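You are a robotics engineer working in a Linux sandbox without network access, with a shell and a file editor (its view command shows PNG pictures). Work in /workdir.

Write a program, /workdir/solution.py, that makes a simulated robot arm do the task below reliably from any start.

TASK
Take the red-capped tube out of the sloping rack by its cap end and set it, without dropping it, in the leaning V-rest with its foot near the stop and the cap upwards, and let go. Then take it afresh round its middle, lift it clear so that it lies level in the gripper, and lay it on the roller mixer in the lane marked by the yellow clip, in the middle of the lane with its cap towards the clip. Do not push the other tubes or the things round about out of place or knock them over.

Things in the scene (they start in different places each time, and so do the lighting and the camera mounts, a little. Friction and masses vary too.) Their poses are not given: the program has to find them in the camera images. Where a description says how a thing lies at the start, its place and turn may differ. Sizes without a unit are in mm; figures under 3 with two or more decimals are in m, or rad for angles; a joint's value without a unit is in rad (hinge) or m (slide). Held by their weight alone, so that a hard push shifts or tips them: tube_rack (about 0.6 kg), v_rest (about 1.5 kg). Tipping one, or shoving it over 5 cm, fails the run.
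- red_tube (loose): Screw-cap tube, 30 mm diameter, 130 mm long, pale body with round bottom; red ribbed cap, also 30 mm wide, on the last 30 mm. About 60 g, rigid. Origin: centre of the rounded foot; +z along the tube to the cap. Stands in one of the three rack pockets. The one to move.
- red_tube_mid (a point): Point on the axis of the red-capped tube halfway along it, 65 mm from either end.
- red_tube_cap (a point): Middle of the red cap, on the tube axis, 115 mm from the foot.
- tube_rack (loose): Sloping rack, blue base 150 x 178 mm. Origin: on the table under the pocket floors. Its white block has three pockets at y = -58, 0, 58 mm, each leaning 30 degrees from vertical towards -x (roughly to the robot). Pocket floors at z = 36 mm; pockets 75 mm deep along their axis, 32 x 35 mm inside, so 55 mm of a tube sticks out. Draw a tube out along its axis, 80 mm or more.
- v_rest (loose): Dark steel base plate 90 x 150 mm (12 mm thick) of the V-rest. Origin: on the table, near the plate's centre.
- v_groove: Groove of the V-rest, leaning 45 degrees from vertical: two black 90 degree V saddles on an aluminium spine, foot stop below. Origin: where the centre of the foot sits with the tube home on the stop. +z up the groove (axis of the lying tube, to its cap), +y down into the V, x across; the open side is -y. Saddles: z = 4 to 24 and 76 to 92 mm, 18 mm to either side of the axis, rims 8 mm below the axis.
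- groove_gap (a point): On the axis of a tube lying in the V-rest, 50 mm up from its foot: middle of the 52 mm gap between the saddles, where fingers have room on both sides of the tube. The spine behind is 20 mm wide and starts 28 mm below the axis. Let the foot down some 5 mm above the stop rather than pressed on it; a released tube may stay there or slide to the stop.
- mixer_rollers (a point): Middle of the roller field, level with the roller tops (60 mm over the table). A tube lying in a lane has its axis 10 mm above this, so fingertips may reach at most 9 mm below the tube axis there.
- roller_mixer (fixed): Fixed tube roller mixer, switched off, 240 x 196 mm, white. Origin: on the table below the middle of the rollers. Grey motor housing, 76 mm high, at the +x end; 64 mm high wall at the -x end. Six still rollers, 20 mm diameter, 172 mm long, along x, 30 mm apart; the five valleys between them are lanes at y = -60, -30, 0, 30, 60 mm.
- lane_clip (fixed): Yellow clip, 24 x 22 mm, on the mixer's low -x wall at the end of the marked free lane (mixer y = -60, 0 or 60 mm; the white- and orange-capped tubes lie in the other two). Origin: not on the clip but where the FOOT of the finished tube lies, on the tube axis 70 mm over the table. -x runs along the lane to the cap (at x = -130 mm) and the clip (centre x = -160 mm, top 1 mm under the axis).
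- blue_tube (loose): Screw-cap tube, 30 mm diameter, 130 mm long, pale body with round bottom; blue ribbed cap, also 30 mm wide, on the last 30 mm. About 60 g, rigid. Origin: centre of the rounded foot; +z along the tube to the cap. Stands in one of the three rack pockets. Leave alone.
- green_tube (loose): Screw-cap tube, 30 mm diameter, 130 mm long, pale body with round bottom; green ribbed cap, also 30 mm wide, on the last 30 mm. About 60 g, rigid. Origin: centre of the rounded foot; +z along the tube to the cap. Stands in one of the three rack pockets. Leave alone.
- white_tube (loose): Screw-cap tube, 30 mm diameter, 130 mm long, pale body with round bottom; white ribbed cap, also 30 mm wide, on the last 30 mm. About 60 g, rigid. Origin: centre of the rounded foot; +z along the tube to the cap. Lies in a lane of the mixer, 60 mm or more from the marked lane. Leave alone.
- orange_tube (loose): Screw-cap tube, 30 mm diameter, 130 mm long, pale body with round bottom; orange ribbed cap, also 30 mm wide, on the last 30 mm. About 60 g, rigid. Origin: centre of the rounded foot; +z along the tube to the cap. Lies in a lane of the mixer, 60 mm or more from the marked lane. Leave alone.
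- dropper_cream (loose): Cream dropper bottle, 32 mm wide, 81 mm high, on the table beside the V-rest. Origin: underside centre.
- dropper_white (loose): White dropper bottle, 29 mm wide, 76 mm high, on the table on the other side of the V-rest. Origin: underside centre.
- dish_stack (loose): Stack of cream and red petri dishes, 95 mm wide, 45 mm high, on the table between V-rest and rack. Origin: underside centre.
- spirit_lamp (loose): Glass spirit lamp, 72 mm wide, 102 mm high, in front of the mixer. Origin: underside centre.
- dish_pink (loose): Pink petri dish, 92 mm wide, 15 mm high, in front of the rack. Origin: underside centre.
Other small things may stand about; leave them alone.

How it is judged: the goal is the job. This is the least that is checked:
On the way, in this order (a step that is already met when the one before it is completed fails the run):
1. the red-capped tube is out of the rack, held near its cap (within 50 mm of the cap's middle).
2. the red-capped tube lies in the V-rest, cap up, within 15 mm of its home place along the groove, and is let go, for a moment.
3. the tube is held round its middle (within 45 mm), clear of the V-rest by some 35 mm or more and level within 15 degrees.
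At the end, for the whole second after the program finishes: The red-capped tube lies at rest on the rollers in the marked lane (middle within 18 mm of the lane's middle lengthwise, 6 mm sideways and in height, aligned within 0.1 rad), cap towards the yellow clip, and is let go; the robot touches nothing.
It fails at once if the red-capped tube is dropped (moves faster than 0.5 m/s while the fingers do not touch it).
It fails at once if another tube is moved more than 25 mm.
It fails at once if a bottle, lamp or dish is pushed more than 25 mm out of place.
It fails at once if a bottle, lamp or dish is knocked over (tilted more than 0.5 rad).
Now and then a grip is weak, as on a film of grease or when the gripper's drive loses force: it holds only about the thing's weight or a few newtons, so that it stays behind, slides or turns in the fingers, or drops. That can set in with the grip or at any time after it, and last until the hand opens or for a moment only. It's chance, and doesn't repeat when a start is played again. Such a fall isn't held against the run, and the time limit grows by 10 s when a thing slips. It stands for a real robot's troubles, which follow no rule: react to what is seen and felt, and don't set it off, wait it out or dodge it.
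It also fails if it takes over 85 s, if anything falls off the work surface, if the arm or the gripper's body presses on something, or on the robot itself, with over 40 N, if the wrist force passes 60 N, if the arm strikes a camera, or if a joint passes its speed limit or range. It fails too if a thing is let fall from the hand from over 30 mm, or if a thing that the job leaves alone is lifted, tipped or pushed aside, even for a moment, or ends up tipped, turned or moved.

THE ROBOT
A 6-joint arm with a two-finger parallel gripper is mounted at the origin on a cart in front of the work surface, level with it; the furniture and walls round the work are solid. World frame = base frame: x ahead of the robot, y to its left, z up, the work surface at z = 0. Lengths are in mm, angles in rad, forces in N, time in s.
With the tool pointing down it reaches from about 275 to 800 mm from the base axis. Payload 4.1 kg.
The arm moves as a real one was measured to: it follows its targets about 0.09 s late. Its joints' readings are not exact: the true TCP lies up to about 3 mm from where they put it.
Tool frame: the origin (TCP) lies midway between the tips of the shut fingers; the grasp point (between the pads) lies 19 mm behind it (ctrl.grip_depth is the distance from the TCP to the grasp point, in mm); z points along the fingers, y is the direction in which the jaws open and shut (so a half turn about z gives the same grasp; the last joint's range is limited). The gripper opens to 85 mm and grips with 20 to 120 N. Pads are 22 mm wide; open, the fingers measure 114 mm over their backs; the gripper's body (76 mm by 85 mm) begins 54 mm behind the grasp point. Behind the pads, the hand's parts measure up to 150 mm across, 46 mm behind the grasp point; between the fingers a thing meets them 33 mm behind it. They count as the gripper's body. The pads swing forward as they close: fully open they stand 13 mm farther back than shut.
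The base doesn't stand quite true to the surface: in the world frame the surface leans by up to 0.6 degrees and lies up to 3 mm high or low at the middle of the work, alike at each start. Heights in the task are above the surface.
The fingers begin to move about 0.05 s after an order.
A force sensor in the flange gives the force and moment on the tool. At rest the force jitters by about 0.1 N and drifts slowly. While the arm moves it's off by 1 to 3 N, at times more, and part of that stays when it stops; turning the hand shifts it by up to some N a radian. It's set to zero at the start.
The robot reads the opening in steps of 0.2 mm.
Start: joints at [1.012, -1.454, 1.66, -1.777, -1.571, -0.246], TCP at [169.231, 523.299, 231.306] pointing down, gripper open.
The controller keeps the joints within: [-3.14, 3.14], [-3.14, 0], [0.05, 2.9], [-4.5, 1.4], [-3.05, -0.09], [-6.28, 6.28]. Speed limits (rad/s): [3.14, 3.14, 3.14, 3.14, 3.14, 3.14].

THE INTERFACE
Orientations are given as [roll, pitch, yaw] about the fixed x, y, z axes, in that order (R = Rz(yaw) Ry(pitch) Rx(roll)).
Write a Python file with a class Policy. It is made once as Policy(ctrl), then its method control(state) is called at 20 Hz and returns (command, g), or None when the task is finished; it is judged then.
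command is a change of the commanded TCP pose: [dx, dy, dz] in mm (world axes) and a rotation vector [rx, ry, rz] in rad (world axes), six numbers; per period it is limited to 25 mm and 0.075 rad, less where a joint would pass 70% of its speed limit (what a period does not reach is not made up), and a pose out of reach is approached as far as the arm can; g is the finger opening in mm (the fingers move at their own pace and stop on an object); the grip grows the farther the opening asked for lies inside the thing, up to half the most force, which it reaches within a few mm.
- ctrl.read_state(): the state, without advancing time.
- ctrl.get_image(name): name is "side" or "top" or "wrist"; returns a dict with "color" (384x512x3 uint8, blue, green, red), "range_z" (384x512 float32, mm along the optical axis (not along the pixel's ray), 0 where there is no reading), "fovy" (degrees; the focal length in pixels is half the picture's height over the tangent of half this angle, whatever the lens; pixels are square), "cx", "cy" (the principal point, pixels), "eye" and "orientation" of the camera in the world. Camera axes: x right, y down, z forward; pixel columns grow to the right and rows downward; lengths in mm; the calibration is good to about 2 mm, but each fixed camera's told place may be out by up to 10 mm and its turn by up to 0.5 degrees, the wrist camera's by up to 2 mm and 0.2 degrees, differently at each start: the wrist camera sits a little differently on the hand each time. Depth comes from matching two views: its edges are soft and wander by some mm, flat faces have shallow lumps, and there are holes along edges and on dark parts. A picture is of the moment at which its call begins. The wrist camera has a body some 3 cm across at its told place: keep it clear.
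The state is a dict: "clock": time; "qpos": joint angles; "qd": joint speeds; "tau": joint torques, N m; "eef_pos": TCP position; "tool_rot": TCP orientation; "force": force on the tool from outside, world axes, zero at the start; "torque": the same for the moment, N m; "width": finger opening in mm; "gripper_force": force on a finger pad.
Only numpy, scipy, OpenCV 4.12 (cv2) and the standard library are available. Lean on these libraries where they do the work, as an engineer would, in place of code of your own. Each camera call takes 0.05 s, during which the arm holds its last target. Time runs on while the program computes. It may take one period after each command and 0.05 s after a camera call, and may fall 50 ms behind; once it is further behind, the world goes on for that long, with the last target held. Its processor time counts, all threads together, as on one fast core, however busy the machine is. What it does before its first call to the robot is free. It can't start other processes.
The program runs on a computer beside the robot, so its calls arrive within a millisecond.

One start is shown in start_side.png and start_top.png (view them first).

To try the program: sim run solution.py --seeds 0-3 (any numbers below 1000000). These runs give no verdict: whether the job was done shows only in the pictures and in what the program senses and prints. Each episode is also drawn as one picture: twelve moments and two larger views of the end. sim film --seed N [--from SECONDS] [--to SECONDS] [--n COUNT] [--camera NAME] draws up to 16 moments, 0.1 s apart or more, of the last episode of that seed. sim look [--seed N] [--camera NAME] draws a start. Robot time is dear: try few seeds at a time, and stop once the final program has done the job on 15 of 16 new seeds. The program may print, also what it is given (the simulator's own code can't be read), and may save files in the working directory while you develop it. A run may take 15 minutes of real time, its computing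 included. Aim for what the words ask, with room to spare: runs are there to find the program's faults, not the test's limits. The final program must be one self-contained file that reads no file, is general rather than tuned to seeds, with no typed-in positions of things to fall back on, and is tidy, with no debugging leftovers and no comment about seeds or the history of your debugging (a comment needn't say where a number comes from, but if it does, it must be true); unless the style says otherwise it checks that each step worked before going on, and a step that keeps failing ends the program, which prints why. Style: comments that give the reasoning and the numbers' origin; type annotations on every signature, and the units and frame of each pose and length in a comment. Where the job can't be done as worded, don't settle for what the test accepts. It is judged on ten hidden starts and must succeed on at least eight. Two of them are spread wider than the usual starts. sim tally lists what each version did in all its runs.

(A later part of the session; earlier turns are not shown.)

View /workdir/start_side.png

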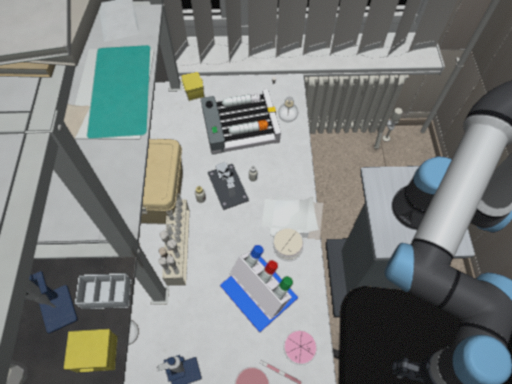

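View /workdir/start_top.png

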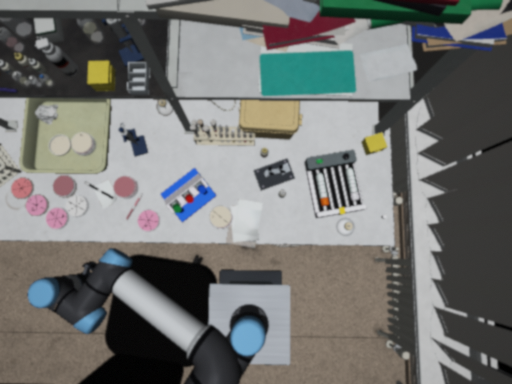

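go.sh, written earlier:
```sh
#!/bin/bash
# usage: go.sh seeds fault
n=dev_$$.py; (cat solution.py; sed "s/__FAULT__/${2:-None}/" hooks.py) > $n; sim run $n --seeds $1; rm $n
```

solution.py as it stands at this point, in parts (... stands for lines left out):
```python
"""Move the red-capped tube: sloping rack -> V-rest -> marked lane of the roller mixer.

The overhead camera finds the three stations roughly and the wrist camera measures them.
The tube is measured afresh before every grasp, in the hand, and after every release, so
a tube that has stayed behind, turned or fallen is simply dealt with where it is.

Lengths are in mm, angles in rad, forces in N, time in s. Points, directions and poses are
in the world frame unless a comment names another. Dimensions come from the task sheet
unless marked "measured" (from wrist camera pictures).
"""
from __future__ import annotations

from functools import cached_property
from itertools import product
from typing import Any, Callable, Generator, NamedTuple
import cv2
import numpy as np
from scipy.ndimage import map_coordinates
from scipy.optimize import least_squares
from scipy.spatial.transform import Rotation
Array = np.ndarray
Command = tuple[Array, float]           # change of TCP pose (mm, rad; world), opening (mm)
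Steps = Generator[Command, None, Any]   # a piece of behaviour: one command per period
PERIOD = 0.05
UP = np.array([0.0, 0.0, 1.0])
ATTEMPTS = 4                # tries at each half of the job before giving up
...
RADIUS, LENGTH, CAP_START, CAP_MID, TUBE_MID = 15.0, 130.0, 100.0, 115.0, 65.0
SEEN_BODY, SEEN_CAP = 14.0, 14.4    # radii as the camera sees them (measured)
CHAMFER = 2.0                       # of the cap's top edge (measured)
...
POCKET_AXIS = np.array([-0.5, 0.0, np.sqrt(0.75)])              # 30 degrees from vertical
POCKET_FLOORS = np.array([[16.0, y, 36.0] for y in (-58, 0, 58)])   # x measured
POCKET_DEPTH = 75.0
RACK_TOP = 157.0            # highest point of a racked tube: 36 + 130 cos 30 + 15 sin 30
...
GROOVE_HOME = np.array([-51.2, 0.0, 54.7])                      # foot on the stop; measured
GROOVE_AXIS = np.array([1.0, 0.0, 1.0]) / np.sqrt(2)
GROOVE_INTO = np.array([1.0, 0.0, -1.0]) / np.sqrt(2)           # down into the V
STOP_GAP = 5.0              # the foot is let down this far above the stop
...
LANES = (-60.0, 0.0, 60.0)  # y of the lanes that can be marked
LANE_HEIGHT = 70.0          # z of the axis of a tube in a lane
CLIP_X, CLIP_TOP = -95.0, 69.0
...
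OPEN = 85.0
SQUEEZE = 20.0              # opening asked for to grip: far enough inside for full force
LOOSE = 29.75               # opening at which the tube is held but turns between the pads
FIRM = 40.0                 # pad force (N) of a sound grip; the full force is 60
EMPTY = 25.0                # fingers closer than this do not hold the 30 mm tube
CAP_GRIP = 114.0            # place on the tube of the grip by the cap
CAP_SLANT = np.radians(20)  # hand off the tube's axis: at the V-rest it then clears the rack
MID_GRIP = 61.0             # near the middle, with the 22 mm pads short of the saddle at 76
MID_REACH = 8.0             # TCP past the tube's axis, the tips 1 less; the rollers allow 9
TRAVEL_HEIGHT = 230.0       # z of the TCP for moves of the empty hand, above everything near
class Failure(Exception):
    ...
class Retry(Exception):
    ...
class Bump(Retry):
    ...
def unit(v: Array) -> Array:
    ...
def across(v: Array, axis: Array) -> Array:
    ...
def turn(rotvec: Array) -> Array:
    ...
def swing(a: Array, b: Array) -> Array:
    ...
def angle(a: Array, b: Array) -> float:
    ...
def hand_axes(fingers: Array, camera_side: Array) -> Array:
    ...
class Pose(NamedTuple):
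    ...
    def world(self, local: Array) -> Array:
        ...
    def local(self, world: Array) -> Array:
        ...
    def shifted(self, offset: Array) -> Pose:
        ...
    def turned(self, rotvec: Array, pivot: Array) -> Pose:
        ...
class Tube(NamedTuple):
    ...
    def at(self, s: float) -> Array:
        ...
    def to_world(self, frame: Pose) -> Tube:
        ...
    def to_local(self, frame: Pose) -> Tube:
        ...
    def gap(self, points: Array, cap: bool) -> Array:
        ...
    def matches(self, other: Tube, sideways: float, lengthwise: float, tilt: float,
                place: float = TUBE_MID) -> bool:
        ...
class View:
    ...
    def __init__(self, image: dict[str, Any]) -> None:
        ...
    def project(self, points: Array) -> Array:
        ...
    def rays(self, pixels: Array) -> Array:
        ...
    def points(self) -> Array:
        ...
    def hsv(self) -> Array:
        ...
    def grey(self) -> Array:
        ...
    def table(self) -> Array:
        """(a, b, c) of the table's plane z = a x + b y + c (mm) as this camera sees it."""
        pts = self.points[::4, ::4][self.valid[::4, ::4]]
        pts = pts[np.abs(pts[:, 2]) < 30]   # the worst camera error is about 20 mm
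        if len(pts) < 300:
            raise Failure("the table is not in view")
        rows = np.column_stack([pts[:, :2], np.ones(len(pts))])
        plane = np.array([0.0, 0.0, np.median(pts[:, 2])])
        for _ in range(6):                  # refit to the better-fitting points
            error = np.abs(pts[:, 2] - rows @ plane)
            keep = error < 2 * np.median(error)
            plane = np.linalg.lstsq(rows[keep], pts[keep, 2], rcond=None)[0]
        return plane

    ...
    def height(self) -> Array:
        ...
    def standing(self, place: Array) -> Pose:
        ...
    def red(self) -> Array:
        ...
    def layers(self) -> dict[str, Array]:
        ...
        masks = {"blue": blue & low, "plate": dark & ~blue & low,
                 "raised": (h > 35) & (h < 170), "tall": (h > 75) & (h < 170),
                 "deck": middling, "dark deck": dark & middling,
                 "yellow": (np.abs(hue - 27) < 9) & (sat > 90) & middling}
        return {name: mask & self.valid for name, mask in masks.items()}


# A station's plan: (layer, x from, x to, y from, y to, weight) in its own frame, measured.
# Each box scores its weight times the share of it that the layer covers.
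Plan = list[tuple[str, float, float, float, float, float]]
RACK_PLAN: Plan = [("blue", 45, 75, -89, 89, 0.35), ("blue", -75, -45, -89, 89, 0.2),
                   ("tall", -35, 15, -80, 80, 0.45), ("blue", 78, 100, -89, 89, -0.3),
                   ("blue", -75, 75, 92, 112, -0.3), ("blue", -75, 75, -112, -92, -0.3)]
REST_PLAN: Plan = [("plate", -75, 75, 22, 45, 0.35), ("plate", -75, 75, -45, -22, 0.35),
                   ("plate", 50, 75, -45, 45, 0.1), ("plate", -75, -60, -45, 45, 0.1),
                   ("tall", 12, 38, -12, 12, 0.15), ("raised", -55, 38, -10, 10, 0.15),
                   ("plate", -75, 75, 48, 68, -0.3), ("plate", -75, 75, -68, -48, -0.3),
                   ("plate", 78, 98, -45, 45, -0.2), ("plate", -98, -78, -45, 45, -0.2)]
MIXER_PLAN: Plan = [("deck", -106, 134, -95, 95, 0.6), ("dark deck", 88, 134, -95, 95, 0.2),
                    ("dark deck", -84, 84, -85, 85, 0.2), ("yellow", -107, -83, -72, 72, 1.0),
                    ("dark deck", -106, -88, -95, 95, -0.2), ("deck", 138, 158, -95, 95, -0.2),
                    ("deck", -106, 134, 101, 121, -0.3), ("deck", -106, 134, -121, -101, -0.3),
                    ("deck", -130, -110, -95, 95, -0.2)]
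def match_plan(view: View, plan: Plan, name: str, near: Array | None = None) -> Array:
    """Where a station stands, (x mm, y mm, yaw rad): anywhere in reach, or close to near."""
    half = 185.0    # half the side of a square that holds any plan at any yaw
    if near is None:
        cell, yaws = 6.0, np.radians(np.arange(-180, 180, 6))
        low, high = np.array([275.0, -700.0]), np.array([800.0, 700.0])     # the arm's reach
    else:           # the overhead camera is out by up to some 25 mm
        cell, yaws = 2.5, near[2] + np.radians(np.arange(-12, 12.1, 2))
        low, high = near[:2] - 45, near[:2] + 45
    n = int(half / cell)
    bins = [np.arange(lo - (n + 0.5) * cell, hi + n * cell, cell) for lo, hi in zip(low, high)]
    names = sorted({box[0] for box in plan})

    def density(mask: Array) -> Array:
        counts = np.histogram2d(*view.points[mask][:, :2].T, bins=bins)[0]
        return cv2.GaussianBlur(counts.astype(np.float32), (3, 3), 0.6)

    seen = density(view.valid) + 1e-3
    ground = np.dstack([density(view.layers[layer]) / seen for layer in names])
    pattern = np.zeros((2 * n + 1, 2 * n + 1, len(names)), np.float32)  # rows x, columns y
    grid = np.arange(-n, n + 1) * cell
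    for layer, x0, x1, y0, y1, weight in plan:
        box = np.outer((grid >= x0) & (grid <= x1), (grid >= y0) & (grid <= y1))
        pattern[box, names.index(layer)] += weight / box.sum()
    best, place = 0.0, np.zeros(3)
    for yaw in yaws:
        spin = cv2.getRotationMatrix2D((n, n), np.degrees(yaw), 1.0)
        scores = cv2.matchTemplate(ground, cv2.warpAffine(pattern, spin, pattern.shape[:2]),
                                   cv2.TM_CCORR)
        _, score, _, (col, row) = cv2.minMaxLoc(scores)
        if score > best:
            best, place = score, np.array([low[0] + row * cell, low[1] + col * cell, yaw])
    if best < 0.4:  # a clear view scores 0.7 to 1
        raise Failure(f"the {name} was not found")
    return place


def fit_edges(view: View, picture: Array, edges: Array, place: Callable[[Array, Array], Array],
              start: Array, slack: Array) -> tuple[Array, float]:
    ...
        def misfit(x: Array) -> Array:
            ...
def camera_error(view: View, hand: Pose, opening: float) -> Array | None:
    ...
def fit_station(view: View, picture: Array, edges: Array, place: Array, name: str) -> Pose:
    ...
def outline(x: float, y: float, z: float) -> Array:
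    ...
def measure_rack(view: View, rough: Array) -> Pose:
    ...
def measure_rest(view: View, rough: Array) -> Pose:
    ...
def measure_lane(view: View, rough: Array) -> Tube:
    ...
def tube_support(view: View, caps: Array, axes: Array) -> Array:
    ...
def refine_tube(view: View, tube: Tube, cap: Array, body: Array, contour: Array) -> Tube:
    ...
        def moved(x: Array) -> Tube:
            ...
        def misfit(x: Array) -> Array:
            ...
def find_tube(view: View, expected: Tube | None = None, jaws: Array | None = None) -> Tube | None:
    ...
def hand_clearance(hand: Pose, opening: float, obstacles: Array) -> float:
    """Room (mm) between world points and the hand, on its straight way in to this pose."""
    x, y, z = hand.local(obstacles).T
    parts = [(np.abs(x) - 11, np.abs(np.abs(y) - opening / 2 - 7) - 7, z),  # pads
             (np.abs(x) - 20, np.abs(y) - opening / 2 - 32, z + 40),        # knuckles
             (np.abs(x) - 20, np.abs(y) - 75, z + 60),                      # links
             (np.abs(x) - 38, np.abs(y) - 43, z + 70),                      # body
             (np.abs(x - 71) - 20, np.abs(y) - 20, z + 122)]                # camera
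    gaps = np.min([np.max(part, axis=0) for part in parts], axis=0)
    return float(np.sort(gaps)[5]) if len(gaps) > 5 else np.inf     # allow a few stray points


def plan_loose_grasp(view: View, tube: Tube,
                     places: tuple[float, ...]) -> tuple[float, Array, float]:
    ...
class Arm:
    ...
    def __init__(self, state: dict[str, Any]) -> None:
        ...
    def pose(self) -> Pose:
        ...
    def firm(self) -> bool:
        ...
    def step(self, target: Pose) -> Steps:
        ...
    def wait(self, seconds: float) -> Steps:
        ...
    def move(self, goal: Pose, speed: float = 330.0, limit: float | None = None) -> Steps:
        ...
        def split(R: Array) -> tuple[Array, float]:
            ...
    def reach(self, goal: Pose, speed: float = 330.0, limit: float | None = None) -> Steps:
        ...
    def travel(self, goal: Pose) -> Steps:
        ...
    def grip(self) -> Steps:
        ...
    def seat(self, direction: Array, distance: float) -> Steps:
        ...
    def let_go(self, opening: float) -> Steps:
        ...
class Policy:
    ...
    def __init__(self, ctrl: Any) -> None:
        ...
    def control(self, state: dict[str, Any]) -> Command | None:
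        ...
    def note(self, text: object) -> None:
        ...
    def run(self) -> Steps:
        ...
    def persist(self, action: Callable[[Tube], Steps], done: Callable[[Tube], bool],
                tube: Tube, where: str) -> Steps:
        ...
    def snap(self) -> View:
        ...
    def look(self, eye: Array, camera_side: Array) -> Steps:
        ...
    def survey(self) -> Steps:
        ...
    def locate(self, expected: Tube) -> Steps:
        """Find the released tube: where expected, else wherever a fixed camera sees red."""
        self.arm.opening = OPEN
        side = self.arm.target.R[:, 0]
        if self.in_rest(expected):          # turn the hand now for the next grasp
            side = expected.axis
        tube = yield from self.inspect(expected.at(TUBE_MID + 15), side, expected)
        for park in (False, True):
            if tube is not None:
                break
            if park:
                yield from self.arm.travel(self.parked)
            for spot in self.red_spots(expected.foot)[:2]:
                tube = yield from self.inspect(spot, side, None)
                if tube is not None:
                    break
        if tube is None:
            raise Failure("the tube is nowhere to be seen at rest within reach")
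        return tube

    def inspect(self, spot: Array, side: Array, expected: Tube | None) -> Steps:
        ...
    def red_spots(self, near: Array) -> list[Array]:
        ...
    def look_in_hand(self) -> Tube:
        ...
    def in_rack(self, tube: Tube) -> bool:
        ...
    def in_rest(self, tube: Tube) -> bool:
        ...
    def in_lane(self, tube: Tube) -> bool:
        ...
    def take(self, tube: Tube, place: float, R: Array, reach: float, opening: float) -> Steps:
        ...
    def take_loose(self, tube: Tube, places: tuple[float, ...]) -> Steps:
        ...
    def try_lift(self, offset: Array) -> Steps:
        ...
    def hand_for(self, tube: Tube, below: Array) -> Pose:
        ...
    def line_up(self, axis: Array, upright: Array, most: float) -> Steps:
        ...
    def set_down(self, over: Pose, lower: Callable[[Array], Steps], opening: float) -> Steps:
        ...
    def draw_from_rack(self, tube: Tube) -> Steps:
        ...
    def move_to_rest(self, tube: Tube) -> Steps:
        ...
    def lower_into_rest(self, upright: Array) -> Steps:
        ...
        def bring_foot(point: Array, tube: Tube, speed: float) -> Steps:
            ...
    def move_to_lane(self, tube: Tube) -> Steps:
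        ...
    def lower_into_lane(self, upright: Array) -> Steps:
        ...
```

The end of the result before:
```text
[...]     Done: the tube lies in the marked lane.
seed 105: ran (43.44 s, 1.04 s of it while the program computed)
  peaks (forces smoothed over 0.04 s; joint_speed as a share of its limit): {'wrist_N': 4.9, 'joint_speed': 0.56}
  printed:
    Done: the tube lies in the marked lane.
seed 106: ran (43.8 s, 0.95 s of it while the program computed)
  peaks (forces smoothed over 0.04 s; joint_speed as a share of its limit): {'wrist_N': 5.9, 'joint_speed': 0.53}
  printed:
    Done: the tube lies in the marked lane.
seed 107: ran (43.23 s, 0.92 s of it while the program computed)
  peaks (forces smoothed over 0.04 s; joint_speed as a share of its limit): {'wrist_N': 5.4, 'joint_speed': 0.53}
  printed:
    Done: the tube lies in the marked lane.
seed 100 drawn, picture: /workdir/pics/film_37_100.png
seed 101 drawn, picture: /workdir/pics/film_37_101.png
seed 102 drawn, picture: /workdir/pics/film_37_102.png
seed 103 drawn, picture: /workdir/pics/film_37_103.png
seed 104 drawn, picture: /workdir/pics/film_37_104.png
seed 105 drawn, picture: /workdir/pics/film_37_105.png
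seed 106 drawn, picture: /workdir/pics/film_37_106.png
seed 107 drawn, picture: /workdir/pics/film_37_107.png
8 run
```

```bash
cd /workdir; cat > ends.py <<'E'
import cv2,sys,glob,numpy as np
T=[]
for s in range(int(sys.argv[1]),int(sys.argv[2])+1):
    I=cv2.imread(sorted(glob.glob('pics/film_*_%d.png'%s))[-1])
    t=np.hstack([cv2.resize(I[30:200,60:210],(265,300)),cv2.resize(I[675:,:600],(400,300)),cv2.resize(I[790:990,720:1100],(570,300))[:, :]]); cv2.putText(t,str(s),(5,25),0,.8,(0,0,255),2); T.append(cv2.resize(t,None,fx=.8,fy=.8))
cv2.imwrite('a.png',np.vstack([np.hstack(T[i:i+2]) for i in range(0,len(T),2)]))
E
python3 ends.py 100 107
```

View /workdir/a.png

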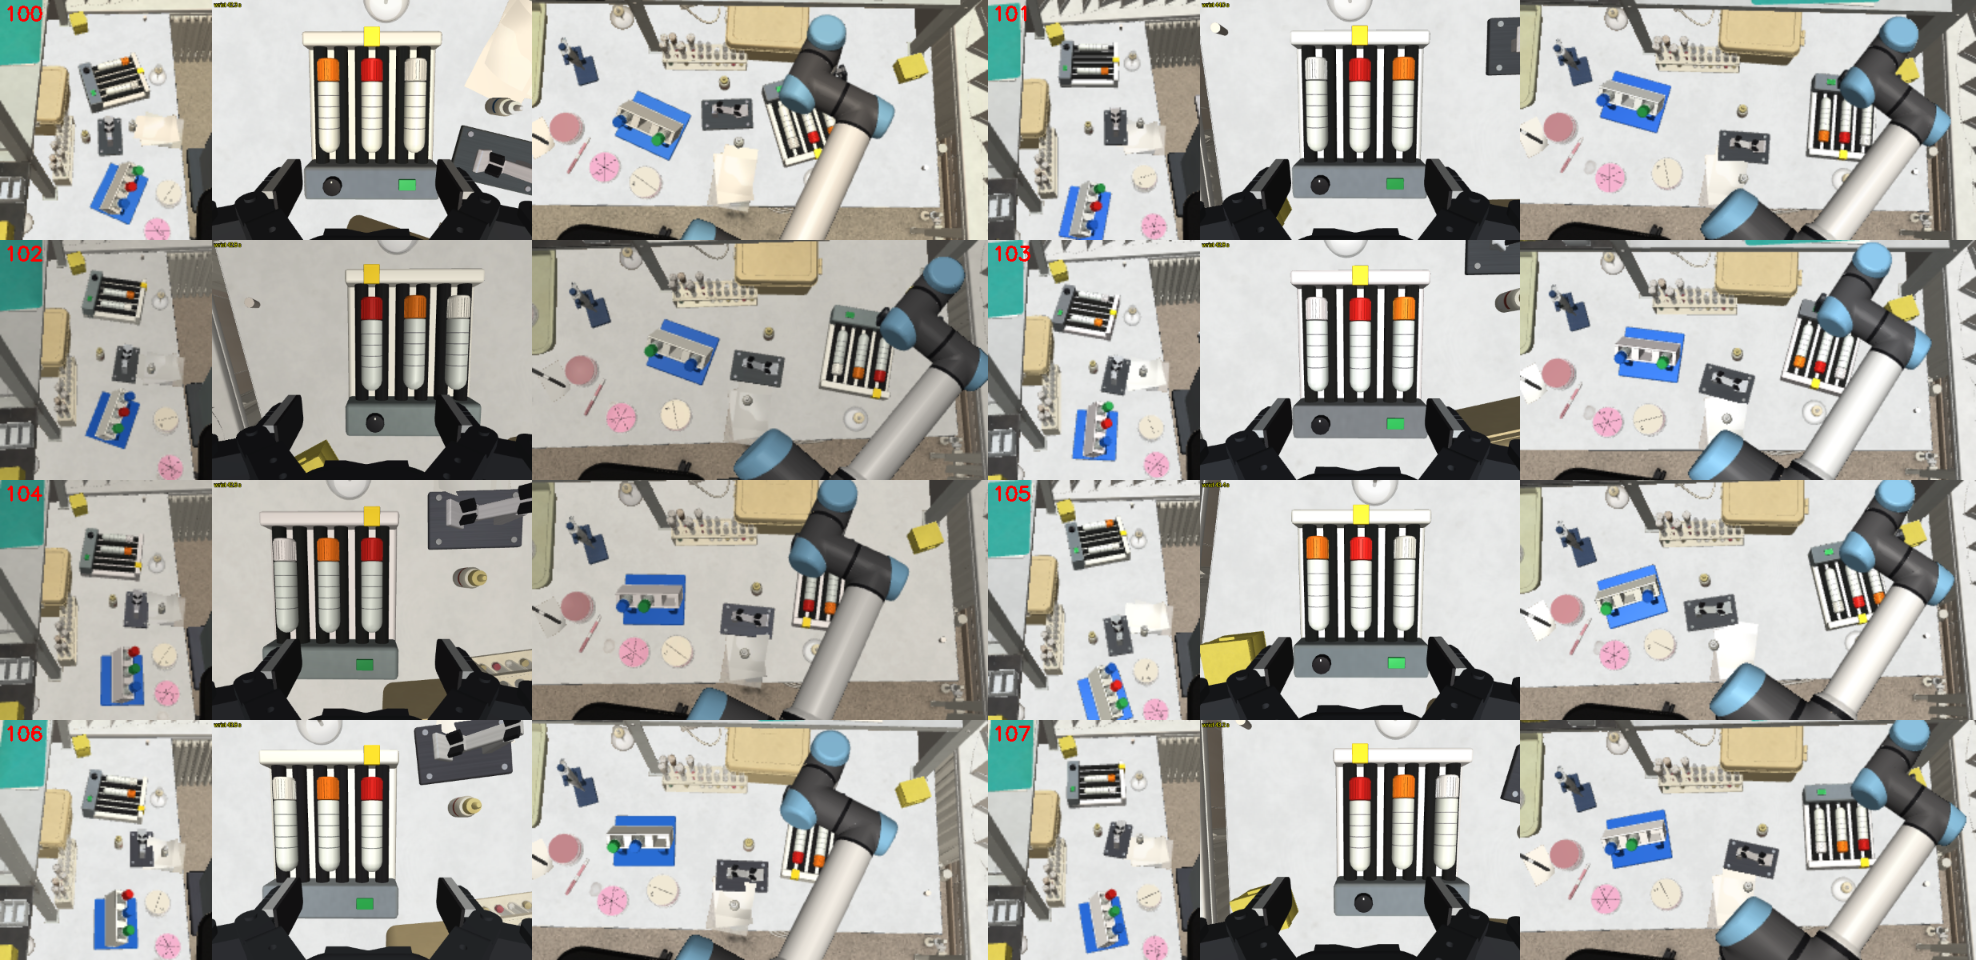

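```bash
cd /workdir; python3 - <<'E'
s=open('solution.py').read()
def rep(a,b):
    global s
    assert a in s,a
    s=s.replace(a,b)
rep('''        self.arm.opening = OPEN
        side = self.arm.target.R[:, 0]
''','''        if self.in_lane(expected):          # it shows from here, and the corner is cramped
            yield from self.arm.reach(self.arm.target.shifted(30 * UP))
            tube = find_tube(self.snap(), expected)
            if tube is not None and self.in_lane(tube):
                return tube
        self.arm.opening = OPEN
        side = self.arm.target.R[:, 0]
''')
rep('''in the world frame unless a comment names another. Dimensions come from the task sheet
unless marked "measured" (from wrist camera pictures).''','''in the world frame unless a comment names another. Sizes of things come from the task sheet
unless marked "measured" (from camera pictures) or "estimated".''')
rep('''    x, y, z = hand.local(obstacles).T
''','''    x, y, z = hand.local(obstacles).T   # boxes round its parts (mm, tool frame), partly estimated
''')
rep("(layer, x from, x to, y from, y to, weight) in its own frame, measured.","(layer, x from, x to, y from, y to, weight); mm, its own frame, measured.")
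rep("# the worst camera error is about 20 mm","# wider than any camera's error")
rep("# the overhead camera is out by up to some 25 mm","# 10 mm and 0.5 degrees put the overhead camera out by up to 25 mm")
rep("# a clear view scores 0.7 to 1","# about half of what a clear view scores")
open('solution.py','w').write(s)
E
awk 'length>100' solution.py; sim run solution.py --seeds 200-207 | grep -v drawn
```

```text
seed 200: ran (42.13 s, 1.02 s of it while the program computed)
  peaks (forces smoothed over 0.04 s; joint_speed as a share of its limit): {'wrist_N': 5.45, 'joint_speed': 0.58}
  printed:
    Done: the tube lies in the marked lane.
seed 201: ran (42.07 s, 1.02 s of it while the program computed)
  peaks (forces smoothed over 0.04 s; joint_speed as a share of its limit): {'wrist_N': 3.19, 'joint_speed': 0.62}
  printed:
    Done: the tube lies in the marked lane.
seed 202: ran (43.71 s, 1.01 s of it while the program computed)
  peaks (forces smoothed over 0.04 s; joint_speed as a share of its limit): {'wrist_N': 5.72, 'joint_speed': 0.53}
  printed:
    Done: the tube lies in the marked lane.
seed 203: ran (42.51 s, 1.06 s of it while the program computed)
  peaks (forces smoothed over 0.04 s; joint_speed as a share of its limit): {'wrist_N': 5.69, 'joint_speed': 0.59}
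  printed:
    Done: the tube lies in the marked lane.
seed 204: ran (41.98 s, 0.98 s of it while the program computed)
  peaks (forces smoothed over 0.04 s; joint_speed as a share of its limit): {'wrist_N': 4.67, 'joint_speed': 0.61}
  printed:
    Done: the tube lies in the marked lane.
seed 205: ran (41.19 s, 1.04 s of it while the program computed)
  peaks (forces smoothed over 0.04 s; joint_speed as a share of its limit): {'wrist_N': 6.46, 'joint_speed': 0.58}
  printed:
    Done: the tube lies in the marked lane.
seed 206: ran (42.78 s, 1.07 s of it while the program computed)
  peaks (forces smoothed over 0.04 s; joint_speed as a share of its limit): {'wrist_N': 5.94, 'joint_speed': 0.64}
  printed:
    Done: the tube lies in the marked lane.
seed 207: ran (43.42 s, 1.07 s of it while the program computed)
  peaks (forces smoothed over 0.04 s; joint_speed as a share of its limit): {'wrist_N': 5.77, 'joint_speed': 0.63}
  printed:
    Done: the tube lies in the marked lane.
8 run
```

```bash
cd /workdir; sim run solution.py --seeds 208-215 | grep -v drawn; python3 ends.py 200 215; sim tally
```

View /workdir/a.png

```text
seed 208: ran (42.05 s, 1.05 s of it while the program computed)
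  peaks (forces smoothed over 0.04 s; joint_speed as a share of its limit): {'wrist_N': 5.95, 'joint_speed': 0.52}
  printed:
    Done: the tube lies in the marked lane.
seed 209: ran (42.37 s, 0.97 s of it while the program computed)
  peaks (forces smoothed over 0.04 s; joint_speed as a share of its limit): {'wrist_N': 4.22, 'joint_speed': 0.64}
  printed:
    Done: the tube lies in the marked lane.
seed 210: ran (42.1 s, 1.05 s of it while the program computed)
  peaks (forces smoothed over 0.04 s; joint_speed as a share of its limit): {'wrist_N': 4.24, 'joint_speed': 0.55}
  printed:
    Done: the tube lies in the marked lane.
seed 211: ran (53.47 s, 1.07 s of it while the program computed)
  peaks (forces smoothed over 0.04 s; joint_speed as a share of its limit): {'wrist_N': 4.67, 'joint_speed': 0.54}
  printed:
    35.4 s: the grip is weak
    38.2 s: the tube is not in the lane yet
    Done: the tube lies in the marked lane.
seed 212: ran (41.88 s, 0.93 s of it while the program computed)
  peaks (forces smoothed over 0.04 s; joint_speed as a share of its limit): {'wrist_N': 4.56, 'joint_speed': 0.52}
  printed:
    Done: the tube lies in the marked lane.
seed 213: ran (41.45 s, 0.9 s of it while the program computed)
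  peaks (forces smoothed over 0.04 s; joint_speed as a share of its limit): {'wrist_N': 4.82, 'joint_speed': 0.55}
  printed:
    Done: the tube lies in the marked lane.
seed 214: ran (42.34 s, 0.99 s of it while the program computed)
  peaks (forces smoothed over 0.04 s; joint_speed as a share of its limit): {'wrist_N': 4.2, 'joint_speed': 0.52}
  printed:
    Done: the tube lies in the marked lane.
seed 215: ran (46.26 s, 0.86 s of it while the program computed)
  peaks (forces smoothed over 0.04 s; joint_speed as a share of its limit): {'wrist_N': 4.21, 'joint_speed': 0.61}
  printed:
    Done: the tube lies in the marked lane.
8 run
versions 1-6: 18 runs
version 7, dev_1570.py: 1 runs, on seeds 8; peak wrist force 2 N, highest fall 120 mm, largest shift of a thing to be left alone 5 mm
version 8, dev_1569.py: 1 runs, on seeds 7; peak wrist force 6 N, highest fall 32 mm, largest shift of a thing to be left alone 0 mm
version 9, dev_1679.py: 1 runs, on seeds 9; peak wrist force 56 N, highest fall 14 mm, largest shift of a thing to be left alone 0 mm
version 10, dev_1680.py: 1 runs, on seeds 8; peak wrist force 6 N, highest fall 108 mm, largest shift of a thing to be left alone 0 mm
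version 11, dev_1681.py: 1 runs, on seeds 10; peak wrist force 8 N, highest fall 234 mm, largest shift of a thing to be left alone 0 mm
version 12, dev_1768.py: 1 runs, on seeds 11; peak wrist force 5 N, highest fall 1 mm, largest shift of a thing to be left alone 0 mm
version 13, dev_1767.py: 1 runs, on seeds 9; peak wrist force 40 N, highest fall 9 mm, largest shift of a thing to be left alone 0 mm
version 14, dev_1869.py: 1 runs, on seeds 9; peak wrist force 15 N, highest fall 0 mm, largest shift of a thing to be left alone 0 mm
version 15, dev_1908.py: 2 runs, on seeds 9,12; peak wrist force 8 N, highest fall 0 mm, largest shift of a thing to be left alone 0 mm
version 16, dev_1909.py: 1 runs, on seeds 13; peak wrist force 5 N, highest fall 2 mm, largest shift of a thing to be left alone 0 mm
version 17, solution.py: 8 runs, on seeds 100-107; peak wrist force 6 N, highest fall 1 mm, largest shift of a thing to be left alone 0 mm
version 18, solution.py as it stands: 16 runs, on seeds 200-215; peak wrist force 6 N, highest fall 1 mm, largest shift of a thing to be left alone 0 mm
```

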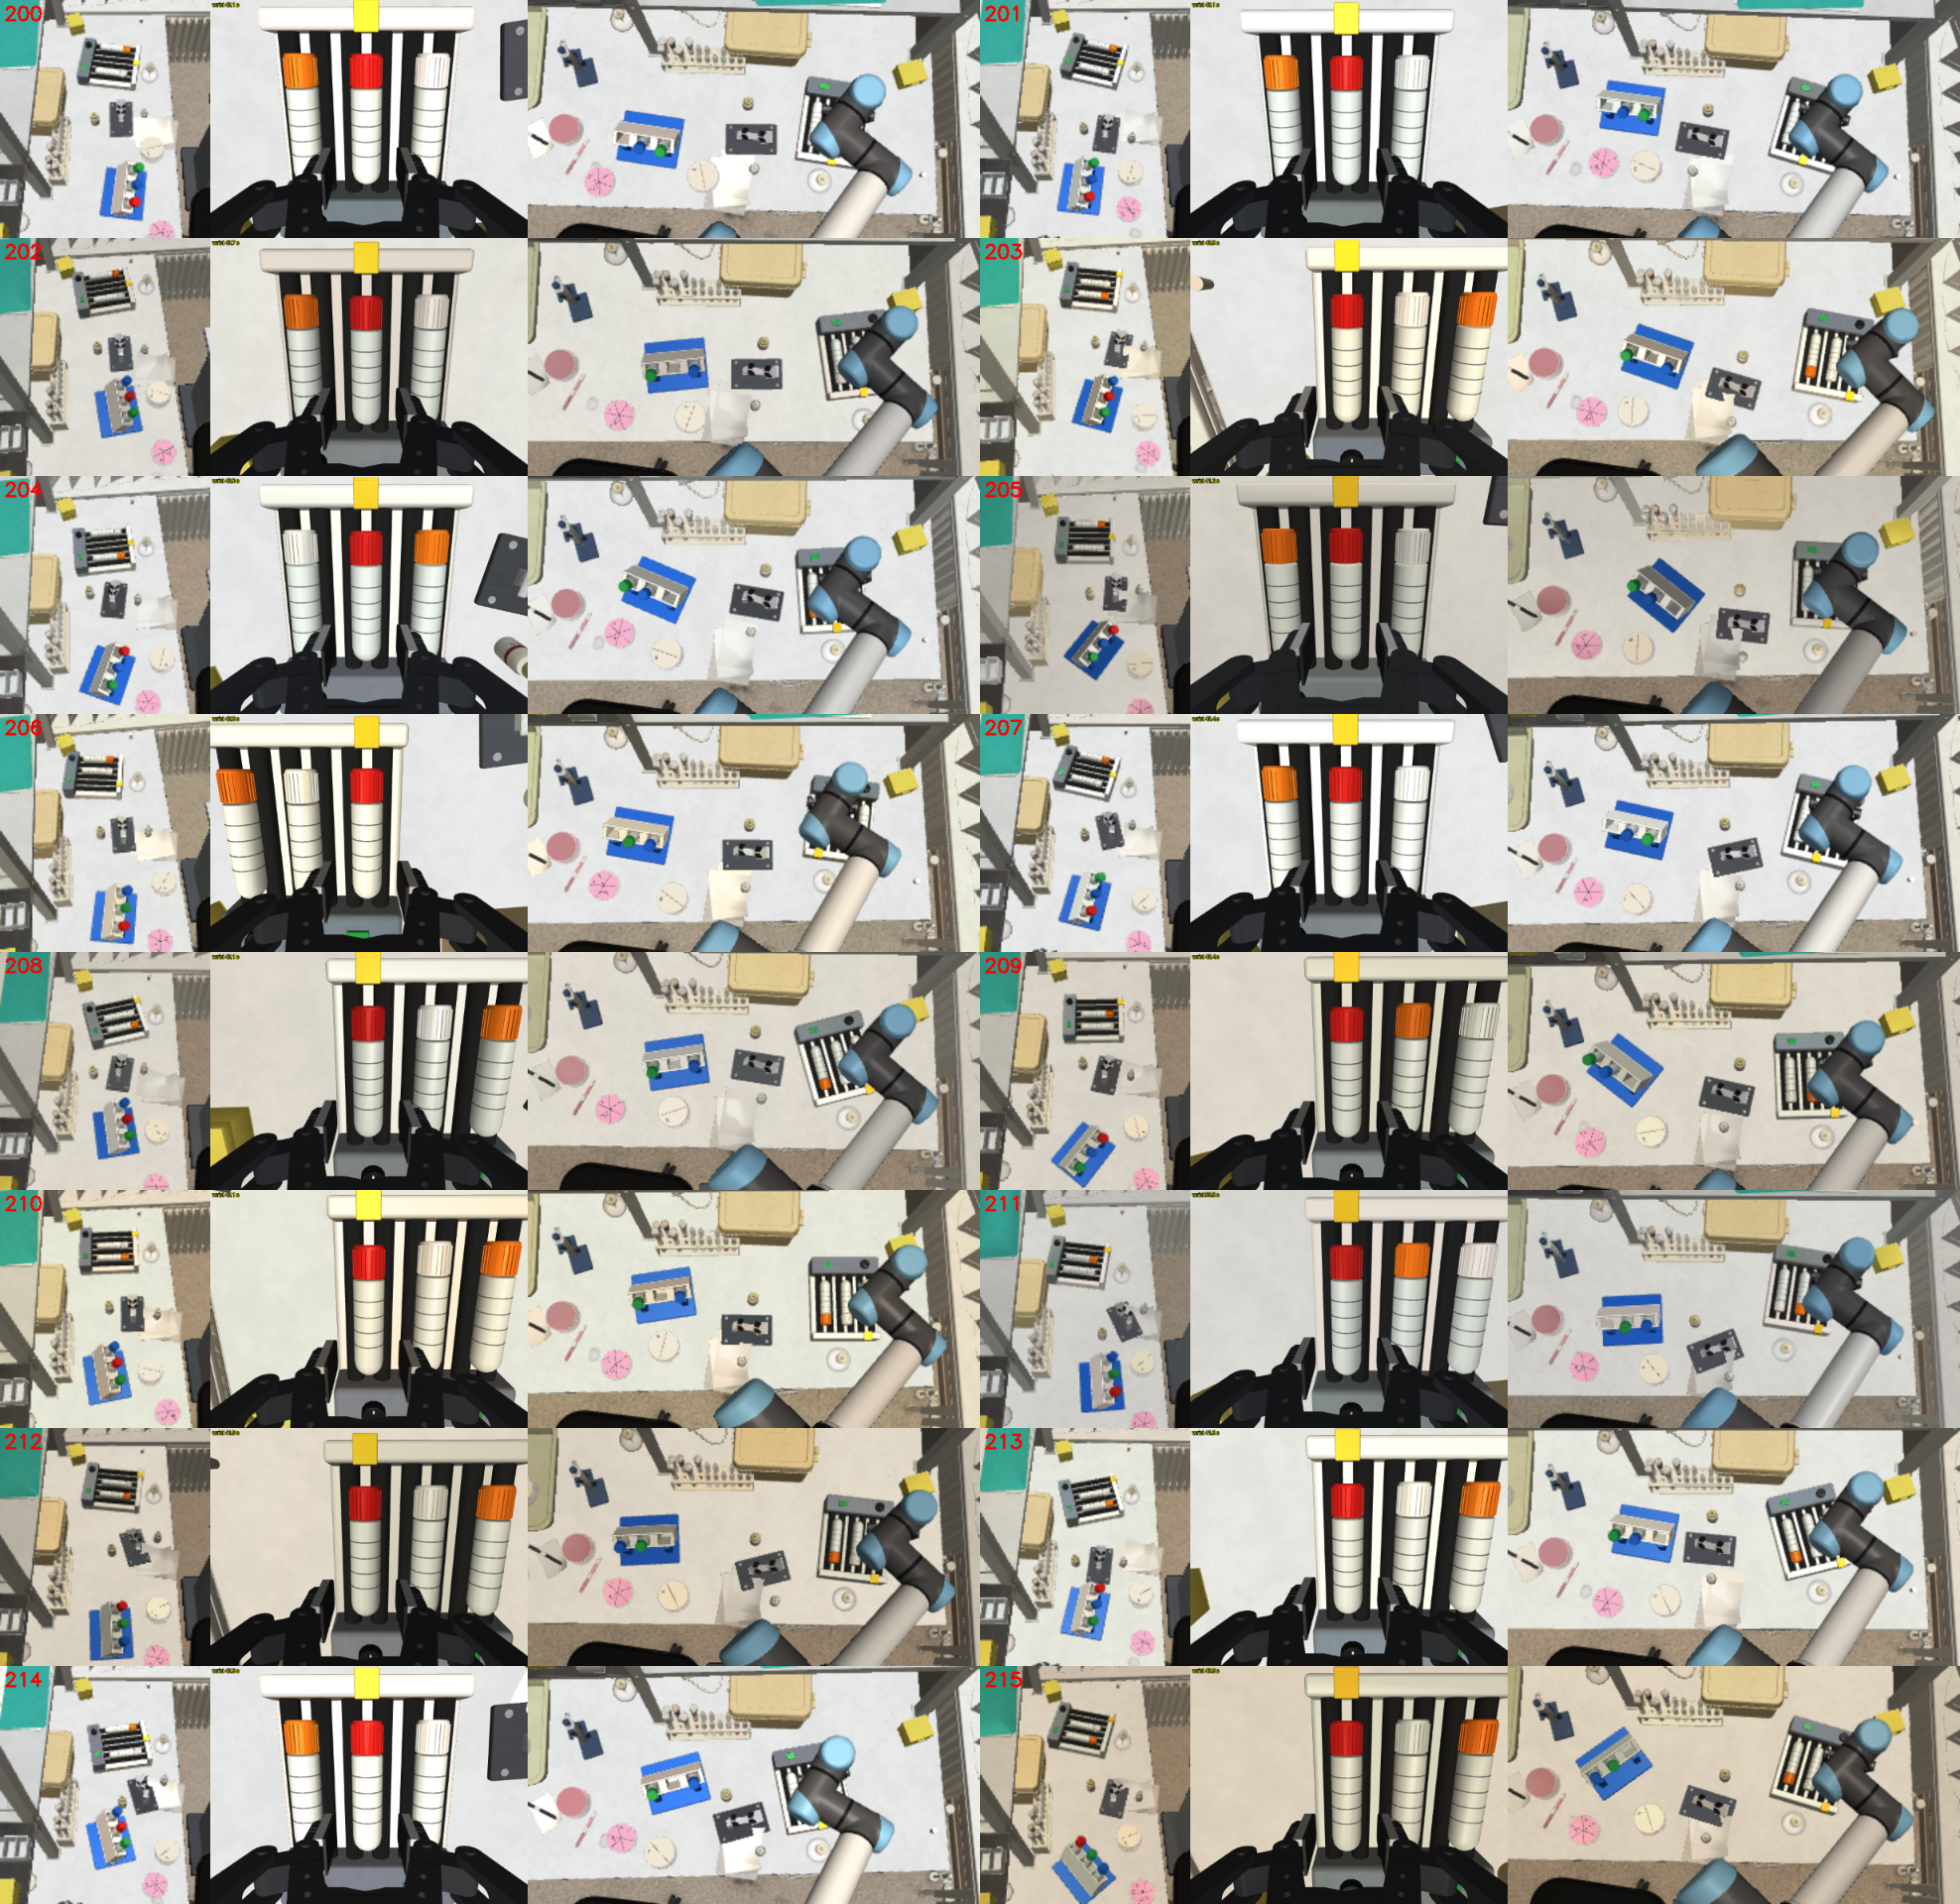

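```bash
cd /workdir; sim film --seed 215 --from 13 --to 43 --n 16 --camera wrist; mkdir -p dev_files; mv an?.py t?.py probe*.py util.py show.py ends.py hooks.py go.sh dev.py o1 o2 o3 b.png d dev_files/; cp $(ls -t pics/part_*215.png | head -1) a.png; ls
```

View /workdir/a.png

```text
picture: /workdir/pics/part_1_215.png
a.png
dev_files
pics
solution.py
start_side.png
start_top.png
```

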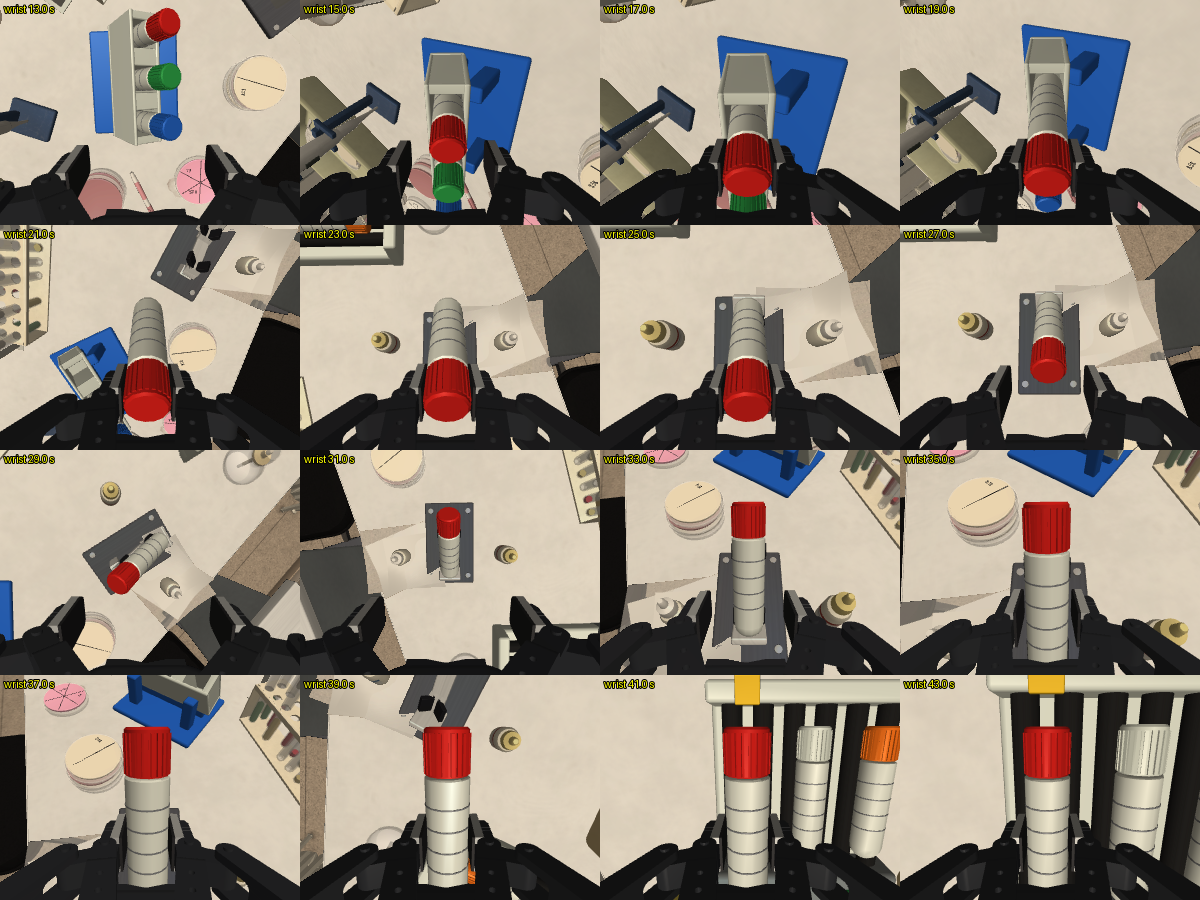

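```bash
cd /workdir; sim film --seed 215 --from 1 --to 12 --n 12 --camera wrist; cp $(ls -t pics/part_*215.png | head -1) a.png
```

View /workdir/a.png

```text
picture: /workdir/pics/part_2_215.png
```

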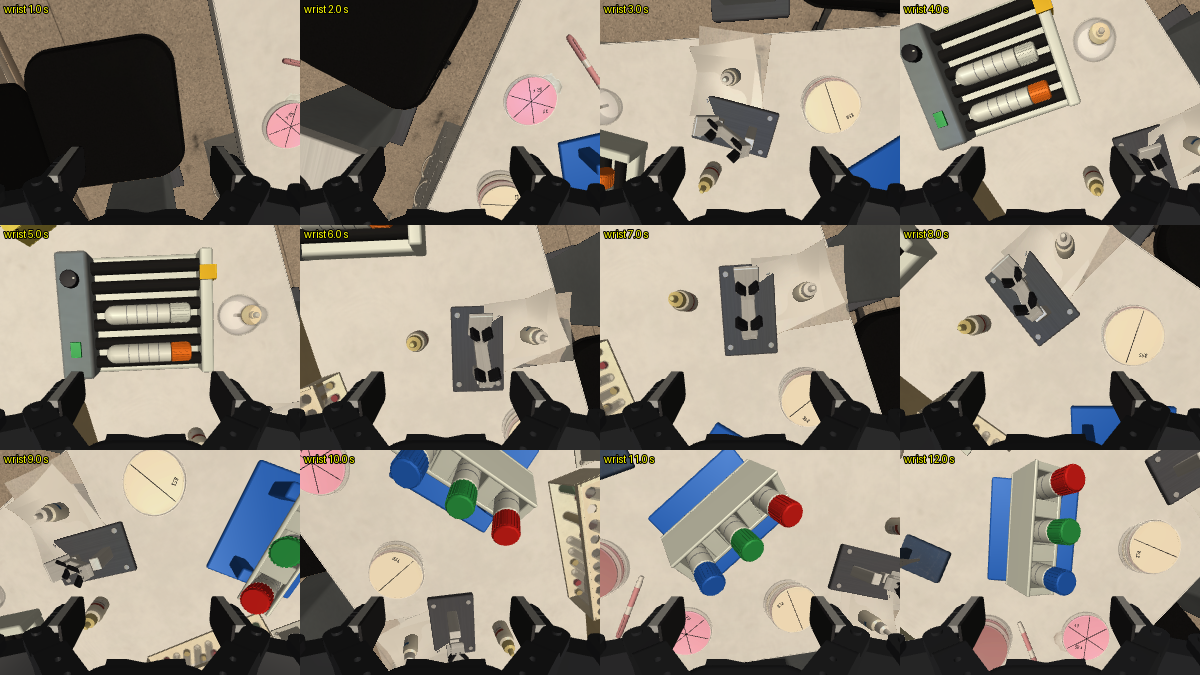

